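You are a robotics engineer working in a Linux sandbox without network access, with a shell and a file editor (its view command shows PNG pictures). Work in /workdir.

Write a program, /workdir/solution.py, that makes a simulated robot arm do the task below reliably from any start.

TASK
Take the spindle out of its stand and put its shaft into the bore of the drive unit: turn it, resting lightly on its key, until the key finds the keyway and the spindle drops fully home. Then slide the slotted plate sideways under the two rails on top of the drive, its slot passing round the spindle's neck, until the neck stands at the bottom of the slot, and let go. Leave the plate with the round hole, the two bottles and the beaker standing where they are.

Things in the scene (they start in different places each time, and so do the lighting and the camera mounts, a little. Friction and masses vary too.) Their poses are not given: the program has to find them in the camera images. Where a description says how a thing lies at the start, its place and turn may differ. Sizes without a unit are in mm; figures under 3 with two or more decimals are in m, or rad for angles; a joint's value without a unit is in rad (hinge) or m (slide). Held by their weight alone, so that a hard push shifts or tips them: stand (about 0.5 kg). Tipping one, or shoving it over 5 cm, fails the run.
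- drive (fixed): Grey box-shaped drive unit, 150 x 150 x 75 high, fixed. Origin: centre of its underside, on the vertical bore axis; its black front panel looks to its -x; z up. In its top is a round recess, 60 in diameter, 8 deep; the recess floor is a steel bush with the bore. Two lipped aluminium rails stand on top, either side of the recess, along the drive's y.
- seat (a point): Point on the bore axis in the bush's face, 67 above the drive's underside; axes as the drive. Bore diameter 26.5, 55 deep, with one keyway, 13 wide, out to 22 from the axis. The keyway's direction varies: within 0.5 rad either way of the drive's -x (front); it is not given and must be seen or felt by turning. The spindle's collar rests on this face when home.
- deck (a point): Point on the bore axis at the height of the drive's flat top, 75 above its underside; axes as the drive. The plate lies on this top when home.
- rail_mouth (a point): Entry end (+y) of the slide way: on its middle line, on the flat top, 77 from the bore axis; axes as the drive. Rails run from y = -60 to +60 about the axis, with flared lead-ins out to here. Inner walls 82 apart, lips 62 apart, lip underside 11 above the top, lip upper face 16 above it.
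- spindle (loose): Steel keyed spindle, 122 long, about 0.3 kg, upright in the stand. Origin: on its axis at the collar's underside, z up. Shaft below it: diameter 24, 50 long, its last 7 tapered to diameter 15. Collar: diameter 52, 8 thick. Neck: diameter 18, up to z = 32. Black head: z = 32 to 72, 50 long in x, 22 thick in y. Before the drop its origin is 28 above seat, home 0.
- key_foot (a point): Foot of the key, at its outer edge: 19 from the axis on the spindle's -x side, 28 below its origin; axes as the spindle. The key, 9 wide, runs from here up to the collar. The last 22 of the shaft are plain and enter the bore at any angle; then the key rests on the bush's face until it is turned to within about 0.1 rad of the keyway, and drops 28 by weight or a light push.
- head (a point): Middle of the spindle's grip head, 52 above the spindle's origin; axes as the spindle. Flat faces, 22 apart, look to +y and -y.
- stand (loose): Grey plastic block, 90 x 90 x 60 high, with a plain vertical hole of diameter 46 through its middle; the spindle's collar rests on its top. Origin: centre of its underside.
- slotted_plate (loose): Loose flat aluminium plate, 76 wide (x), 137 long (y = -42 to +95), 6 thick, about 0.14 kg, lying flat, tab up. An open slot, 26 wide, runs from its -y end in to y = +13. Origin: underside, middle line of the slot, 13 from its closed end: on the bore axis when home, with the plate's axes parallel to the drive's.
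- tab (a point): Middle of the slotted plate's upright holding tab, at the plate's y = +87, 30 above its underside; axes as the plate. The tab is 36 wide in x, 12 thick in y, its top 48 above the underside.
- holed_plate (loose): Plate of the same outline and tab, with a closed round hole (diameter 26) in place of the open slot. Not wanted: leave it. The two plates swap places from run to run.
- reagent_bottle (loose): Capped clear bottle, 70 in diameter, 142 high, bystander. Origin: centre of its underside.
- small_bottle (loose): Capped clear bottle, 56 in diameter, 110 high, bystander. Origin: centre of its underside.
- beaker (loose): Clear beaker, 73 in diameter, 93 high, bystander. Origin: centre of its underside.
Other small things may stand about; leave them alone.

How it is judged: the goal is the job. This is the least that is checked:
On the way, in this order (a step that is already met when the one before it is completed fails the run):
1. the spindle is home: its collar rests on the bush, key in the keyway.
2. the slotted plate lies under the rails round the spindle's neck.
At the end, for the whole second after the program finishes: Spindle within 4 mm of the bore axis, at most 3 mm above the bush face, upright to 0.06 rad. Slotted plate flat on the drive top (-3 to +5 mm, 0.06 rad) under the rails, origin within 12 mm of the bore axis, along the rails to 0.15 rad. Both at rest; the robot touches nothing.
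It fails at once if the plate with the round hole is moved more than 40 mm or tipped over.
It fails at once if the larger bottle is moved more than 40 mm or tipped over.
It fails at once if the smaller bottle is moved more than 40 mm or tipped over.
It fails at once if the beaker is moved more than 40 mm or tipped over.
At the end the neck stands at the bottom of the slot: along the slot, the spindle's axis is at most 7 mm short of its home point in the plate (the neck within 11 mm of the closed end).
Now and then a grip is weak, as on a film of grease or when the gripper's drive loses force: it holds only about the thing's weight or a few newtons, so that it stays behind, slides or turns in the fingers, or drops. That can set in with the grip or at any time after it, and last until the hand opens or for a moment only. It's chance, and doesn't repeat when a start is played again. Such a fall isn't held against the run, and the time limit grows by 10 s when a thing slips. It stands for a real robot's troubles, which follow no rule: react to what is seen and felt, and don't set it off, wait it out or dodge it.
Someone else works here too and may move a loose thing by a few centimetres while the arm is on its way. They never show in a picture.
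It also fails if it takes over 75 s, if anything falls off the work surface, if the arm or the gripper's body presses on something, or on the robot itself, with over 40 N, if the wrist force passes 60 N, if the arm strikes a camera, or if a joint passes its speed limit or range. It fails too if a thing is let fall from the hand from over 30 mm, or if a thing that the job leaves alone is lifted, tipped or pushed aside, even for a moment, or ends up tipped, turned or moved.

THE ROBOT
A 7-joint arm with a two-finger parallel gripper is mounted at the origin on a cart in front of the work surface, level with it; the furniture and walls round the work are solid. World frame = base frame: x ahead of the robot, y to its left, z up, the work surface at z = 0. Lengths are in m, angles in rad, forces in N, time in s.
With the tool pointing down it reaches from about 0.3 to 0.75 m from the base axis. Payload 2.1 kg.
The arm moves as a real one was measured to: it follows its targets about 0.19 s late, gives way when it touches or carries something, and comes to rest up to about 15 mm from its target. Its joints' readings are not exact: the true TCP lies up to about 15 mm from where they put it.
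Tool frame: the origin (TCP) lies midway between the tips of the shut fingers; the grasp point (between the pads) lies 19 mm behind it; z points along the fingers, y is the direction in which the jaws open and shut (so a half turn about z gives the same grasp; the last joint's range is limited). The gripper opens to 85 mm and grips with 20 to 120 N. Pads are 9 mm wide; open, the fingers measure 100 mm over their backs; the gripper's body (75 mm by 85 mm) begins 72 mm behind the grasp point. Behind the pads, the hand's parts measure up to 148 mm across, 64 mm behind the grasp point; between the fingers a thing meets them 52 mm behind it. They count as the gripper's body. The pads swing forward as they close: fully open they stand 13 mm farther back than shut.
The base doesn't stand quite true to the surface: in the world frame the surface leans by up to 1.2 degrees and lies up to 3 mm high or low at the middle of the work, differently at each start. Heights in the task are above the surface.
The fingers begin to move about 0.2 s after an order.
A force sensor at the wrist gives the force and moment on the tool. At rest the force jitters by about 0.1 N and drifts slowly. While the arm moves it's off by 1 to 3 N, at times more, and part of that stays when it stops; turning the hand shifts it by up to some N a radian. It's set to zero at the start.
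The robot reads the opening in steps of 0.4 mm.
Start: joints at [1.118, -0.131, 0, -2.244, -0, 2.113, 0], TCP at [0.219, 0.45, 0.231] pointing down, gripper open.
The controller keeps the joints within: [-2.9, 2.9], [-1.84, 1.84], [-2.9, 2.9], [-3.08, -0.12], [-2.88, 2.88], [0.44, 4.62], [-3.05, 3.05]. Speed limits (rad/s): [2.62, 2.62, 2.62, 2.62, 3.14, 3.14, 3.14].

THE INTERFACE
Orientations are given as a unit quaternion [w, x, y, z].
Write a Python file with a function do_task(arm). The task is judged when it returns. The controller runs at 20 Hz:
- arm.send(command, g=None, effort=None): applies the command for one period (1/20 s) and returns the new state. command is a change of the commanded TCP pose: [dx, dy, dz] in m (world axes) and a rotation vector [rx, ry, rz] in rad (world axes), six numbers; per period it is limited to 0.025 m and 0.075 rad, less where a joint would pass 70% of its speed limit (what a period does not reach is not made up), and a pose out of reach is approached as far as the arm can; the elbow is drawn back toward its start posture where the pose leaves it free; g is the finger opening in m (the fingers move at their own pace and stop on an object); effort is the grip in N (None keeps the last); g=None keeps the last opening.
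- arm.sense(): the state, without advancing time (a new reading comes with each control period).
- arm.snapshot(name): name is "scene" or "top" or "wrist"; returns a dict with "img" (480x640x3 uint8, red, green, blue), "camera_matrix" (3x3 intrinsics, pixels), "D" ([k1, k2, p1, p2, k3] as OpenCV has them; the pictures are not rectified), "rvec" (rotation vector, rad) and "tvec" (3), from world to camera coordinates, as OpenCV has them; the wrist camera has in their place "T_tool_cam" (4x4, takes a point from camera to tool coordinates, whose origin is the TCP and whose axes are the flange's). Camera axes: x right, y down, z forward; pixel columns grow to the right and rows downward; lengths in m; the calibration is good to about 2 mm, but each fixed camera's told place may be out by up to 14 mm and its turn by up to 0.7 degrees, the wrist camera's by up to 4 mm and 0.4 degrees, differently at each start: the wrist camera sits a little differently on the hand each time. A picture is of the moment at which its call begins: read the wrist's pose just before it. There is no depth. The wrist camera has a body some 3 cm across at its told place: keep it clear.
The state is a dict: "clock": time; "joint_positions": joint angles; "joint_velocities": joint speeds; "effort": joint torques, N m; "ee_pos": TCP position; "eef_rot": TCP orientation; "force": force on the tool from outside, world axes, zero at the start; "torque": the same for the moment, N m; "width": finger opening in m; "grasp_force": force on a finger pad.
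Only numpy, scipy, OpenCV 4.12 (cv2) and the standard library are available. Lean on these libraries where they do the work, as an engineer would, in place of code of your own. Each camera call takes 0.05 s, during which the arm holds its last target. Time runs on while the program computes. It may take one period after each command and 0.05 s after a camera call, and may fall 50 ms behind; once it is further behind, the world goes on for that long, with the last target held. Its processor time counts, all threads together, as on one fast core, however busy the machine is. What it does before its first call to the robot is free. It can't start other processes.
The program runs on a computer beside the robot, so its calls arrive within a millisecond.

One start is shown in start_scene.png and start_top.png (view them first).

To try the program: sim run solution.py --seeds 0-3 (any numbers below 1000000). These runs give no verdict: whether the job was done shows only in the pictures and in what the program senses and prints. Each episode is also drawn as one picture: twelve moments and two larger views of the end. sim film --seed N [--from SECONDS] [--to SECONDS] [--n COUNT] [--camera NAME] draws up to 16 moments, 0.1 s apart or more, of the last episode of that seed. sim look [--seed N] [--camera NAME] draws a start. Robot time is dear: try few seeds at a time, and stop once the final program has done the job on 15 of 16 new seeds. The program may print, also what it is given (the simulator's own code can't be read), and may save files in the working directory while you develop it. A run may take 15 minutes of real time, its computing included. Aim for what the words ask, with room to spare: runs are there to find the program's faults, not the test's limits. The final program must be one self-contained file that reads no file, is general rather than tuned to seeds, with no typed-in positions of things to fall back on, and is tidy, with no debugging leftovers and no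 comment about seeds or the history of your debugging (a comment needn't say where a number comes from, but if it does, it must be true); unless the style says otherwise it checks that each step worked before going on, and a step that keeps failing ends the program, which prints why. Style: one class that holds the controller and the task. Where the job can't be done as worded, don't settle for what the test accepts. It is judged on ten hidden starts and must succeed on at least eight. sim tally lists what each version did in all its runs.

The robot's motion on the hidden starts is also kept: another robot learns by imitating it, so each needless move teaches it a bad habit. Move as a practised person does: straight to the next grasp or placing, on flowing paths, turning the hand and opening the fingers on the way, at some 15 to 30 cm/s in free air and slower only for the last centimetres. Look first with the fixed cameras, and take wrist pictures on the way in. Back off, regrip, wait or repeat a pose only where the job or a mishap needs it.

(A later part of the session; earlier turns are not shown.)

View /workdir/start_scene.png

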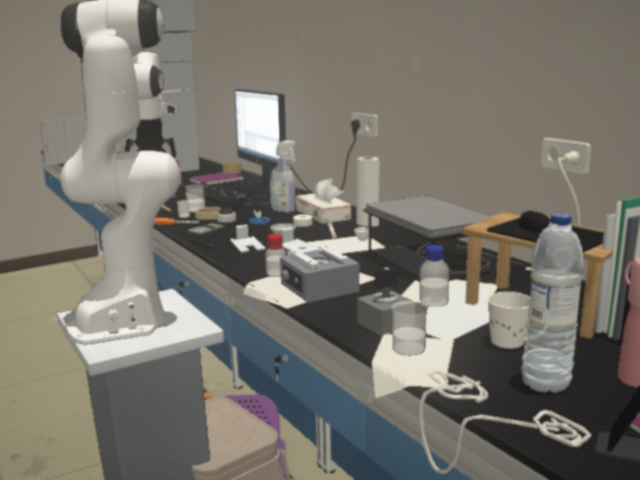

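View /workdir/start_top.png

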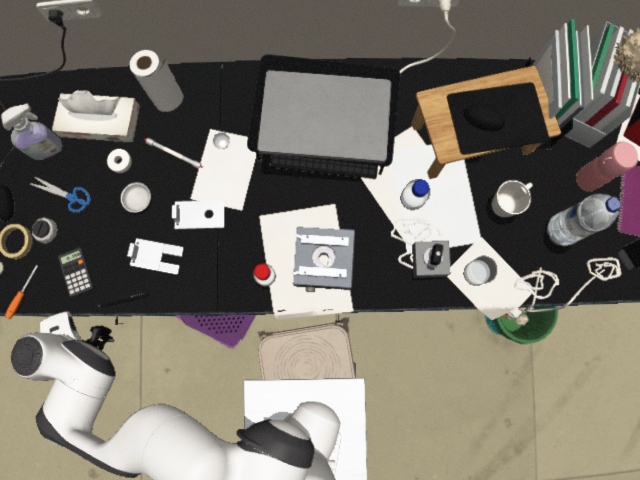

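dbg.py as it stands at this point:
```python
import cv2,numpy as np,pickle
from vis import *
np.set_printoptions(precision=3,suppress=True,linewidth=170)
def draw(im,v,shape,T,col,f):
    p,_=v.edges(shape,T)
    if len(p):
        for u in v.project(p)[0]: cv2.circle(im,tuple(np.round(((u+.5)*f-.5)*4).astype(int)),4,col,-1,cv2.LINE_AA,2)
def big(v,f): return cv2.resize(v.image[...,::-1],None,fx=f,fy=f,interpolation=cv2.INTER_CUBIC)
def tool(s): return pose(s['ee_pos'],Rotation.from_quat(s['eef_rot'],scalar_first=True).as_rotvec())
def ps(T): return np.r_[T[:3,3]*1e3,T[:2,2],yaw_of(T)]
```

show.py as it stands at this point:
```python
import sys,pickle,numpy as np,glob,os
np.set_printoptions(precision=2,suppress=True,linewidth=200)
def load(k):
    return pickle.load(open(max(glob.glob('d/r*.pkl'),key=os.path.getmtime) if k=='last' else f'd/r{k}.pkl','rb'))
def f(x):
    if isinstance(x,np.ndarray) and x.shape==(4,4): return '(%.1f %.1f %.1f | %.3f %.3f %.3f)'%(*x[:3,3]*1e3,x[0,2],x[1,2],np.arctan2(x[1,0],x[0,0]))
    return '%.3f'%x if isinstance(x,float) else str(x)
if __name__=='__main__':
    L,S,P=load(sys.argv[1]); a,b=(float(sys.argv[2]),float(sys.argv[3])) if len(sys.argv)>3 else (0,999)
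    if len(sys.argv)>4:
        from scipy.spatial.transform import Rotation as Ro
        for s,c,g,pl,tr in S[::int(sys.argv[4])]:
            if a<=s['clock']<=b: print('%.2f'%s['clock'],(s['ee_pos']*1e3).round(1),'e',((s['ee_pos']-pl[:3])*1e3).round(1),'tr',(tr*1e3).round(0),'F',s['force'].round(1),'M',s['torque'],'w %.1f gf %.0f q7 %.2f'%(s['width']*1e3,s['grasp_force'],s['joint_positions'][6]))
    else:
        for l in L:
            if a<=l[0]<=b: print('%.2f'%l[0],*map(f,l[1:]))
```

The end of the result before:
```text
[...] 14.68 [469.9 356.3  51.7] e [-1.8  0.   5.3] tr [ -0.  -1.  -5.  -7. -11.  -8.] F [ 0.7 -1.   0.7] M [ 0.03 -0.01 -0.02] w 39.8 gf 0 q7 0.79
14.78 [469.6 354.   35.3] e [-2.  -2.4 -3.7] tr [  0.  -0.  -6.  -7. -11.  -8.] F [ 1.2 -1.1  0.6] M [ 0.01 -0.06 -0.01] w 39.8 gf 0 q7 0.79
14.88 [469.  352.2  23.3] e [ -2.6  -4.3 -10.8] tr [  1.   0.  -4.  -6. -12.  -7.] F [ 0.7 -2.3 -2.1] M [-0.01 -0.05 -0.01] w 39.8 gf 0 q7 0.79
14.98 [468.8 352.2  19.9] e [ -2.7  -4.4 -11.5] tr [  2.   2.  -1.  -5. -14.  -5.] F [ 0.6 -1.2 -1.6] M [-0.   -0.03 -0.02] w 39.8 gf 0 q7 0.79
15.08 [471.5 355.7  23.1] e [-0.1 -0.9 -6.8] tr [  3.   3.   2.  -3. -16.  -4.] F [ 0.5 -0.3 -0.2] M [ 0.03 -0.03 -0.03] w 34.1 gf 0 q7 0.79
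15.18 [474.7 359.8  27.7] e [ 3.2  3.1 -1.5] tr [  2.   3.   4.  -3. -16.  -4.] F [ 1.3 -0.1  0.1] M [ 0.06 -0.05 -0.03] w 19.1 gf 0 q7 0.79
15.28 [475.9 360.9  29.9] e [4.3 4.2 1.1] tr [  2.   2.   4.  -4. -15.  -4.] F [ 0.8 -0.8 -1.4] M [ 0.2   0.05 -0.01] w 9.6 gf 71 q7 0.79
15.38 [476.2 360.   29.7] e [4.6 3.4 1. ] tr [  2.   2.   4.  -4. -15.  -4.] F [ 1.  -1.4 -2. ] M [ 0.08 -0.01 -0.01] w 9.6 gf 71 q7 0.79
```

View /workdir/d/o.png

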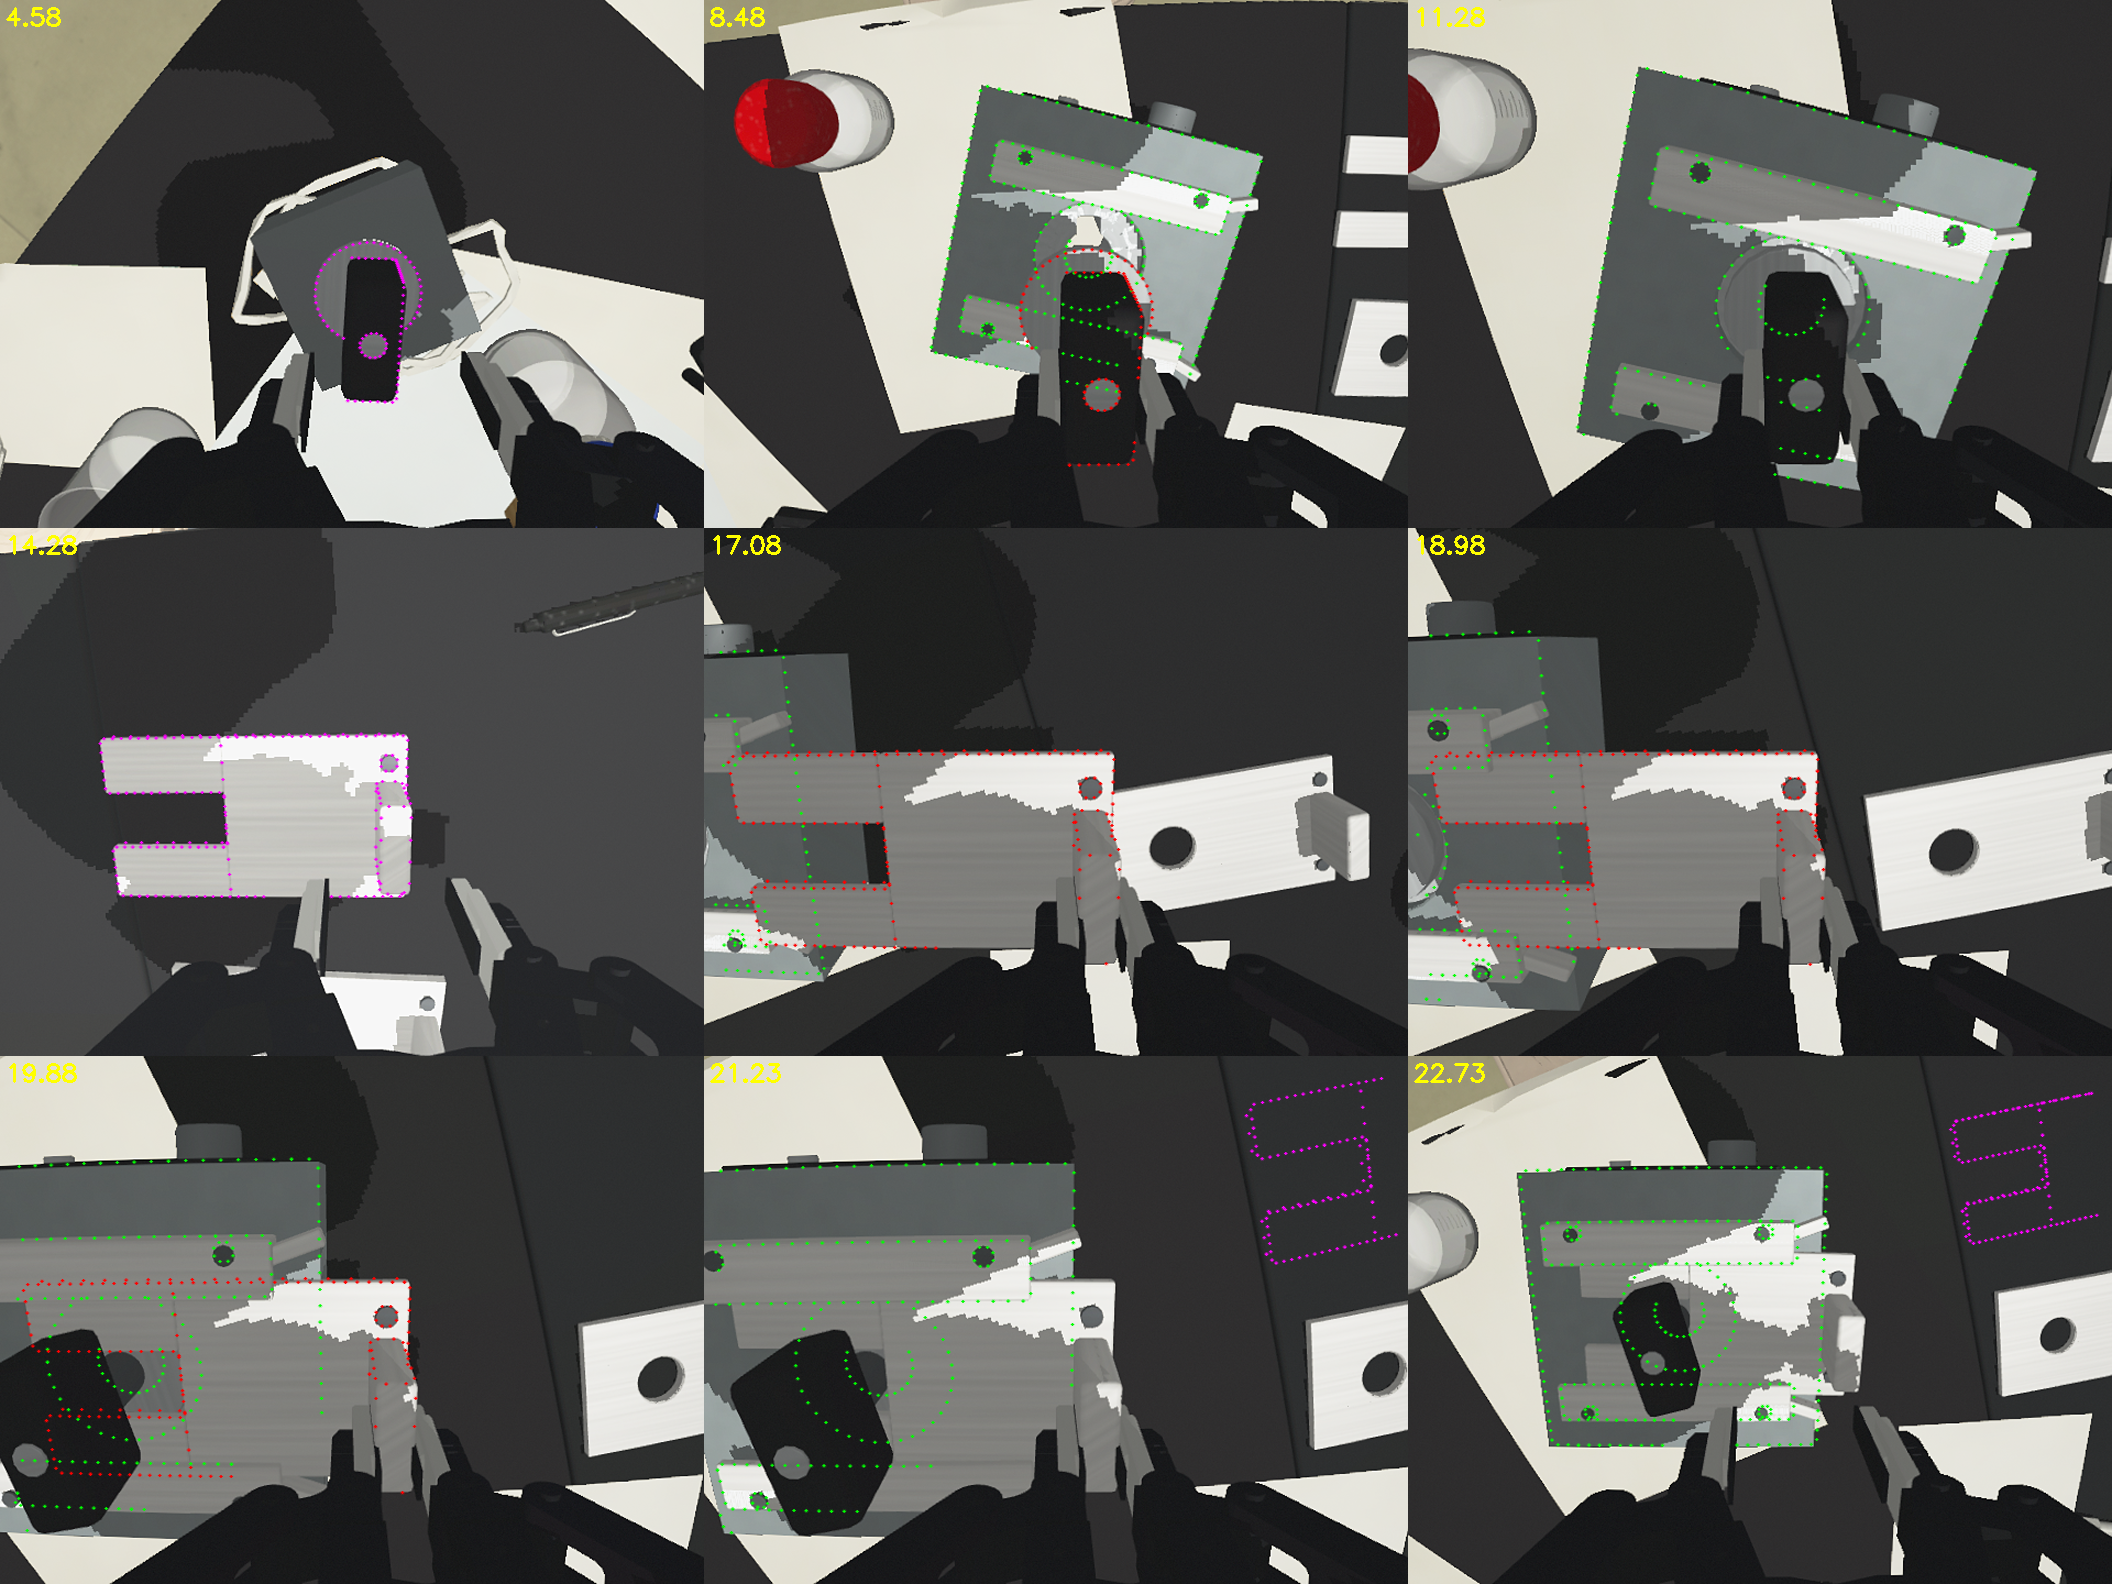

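```bash
cd /workdir; cat > v.py <<'E'
from dbg import *
from show import load
from scipy.optimize import least_squares
from scipy.signal import lfilter
log,pics=pickle.load(open('d/s.pkl','rb'))
L,S,P=load('-0.0253')
def mk(rows):
    t=np.array([r[0] for r in rows]);k=np.round((t-t[0])/.05).astype(int)
    u=np.array([r[1] for r in rows]);m=np.array([r[2] for r in rows])
    U=u[np.searchsorted(k,np.arange(k[-1]+1),'right')-1]
    return k,U-U[0],m-U[0]
A=mk([(s['clock'],p,s['ee_pos']) for p,q,s in log])
p=P[0][1]['ee_pos'].copy();r=[]
for s,c,*_ in S:
    p=p+c[:3]
    if s['clock']<17.5:r.append((s['clock'],p,s['ee_pos']))
B=mk(r)
def sim(x,U):
    b=np.array([0,x[2],x[3],0]);a=[1,-x[0],-x[1]];b[3]=sum(a)-b.sum();return lfilter(b,a,U,axis=0)
for ax in ([0],[1],[2],[0,1,2]):
    f=lambda x:np.concatenate([np.diff((sim(x,U)[k]-m)[::3,ax],axis=0).ravel() for k,U,m in (A,B)])
    o=least_squares(f,[1.2,-.4,.05,.05]);print(ax,o.x,np.std(o.fun)*1e3,sim(o.x,np.ones(14)))
im=np.full((900,1800,3),255,'u1')
for j in range(3):
    e=np.concatenate([(m-sim(o.x,U)[k])[:,j] for k,U,m in (A,B)]);v=np.concatenate([np.gradient(U[:,j])[k] for k,U,m in (A,B)])
    for y,c in((v*.5,(255,0,0)),(e,(0,0,255)),(0*e,(0,0,0)),(0*e+.005,(200,200,200))): cv2.polylines(im,[np.c_[np.arange(len(e))*3.1,150+300*j-y*12000].astype('i4')],False,c)
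cv2.imwrite('d/o.png',im)
E
python3 v.py
```

View /workdir/d/o.png

```text
[0] [ 0.56 -0.08  0.17 -0.6 ] 1.883848410044788 [ 0.    0.17 -0.34  0.31  0.71  0.89  0.96  0.98  0.99  1.    1.    1.    1.    1.  ]
[1] [ 1.38 -0.57 -0.03  0.16] 1.0801294370329686 [ 0.   -0.03  0.08  0.32  0.58  0.81  0.97  1.07  1.11  1.12  1.1   1.07  1.04  1.01]
[2] [ 1.39 -0.55 -0.07  0.21] 1.490319202430304 [ 0.   -0.07  0.03  0.25  0.49  0.7   0.87  0.99  1.05  1.08  1.08  1.07  1.05  1.03]
[0, 1, 2] [ 1.43 -0.59 -0.06  0.21] 1.5856874060324249 [ 0.   -0.06  0.07  0.29  0.53  0.74  0.9   1.01  1.07  1.1   1.1   1.08  1.06  1.04]
```

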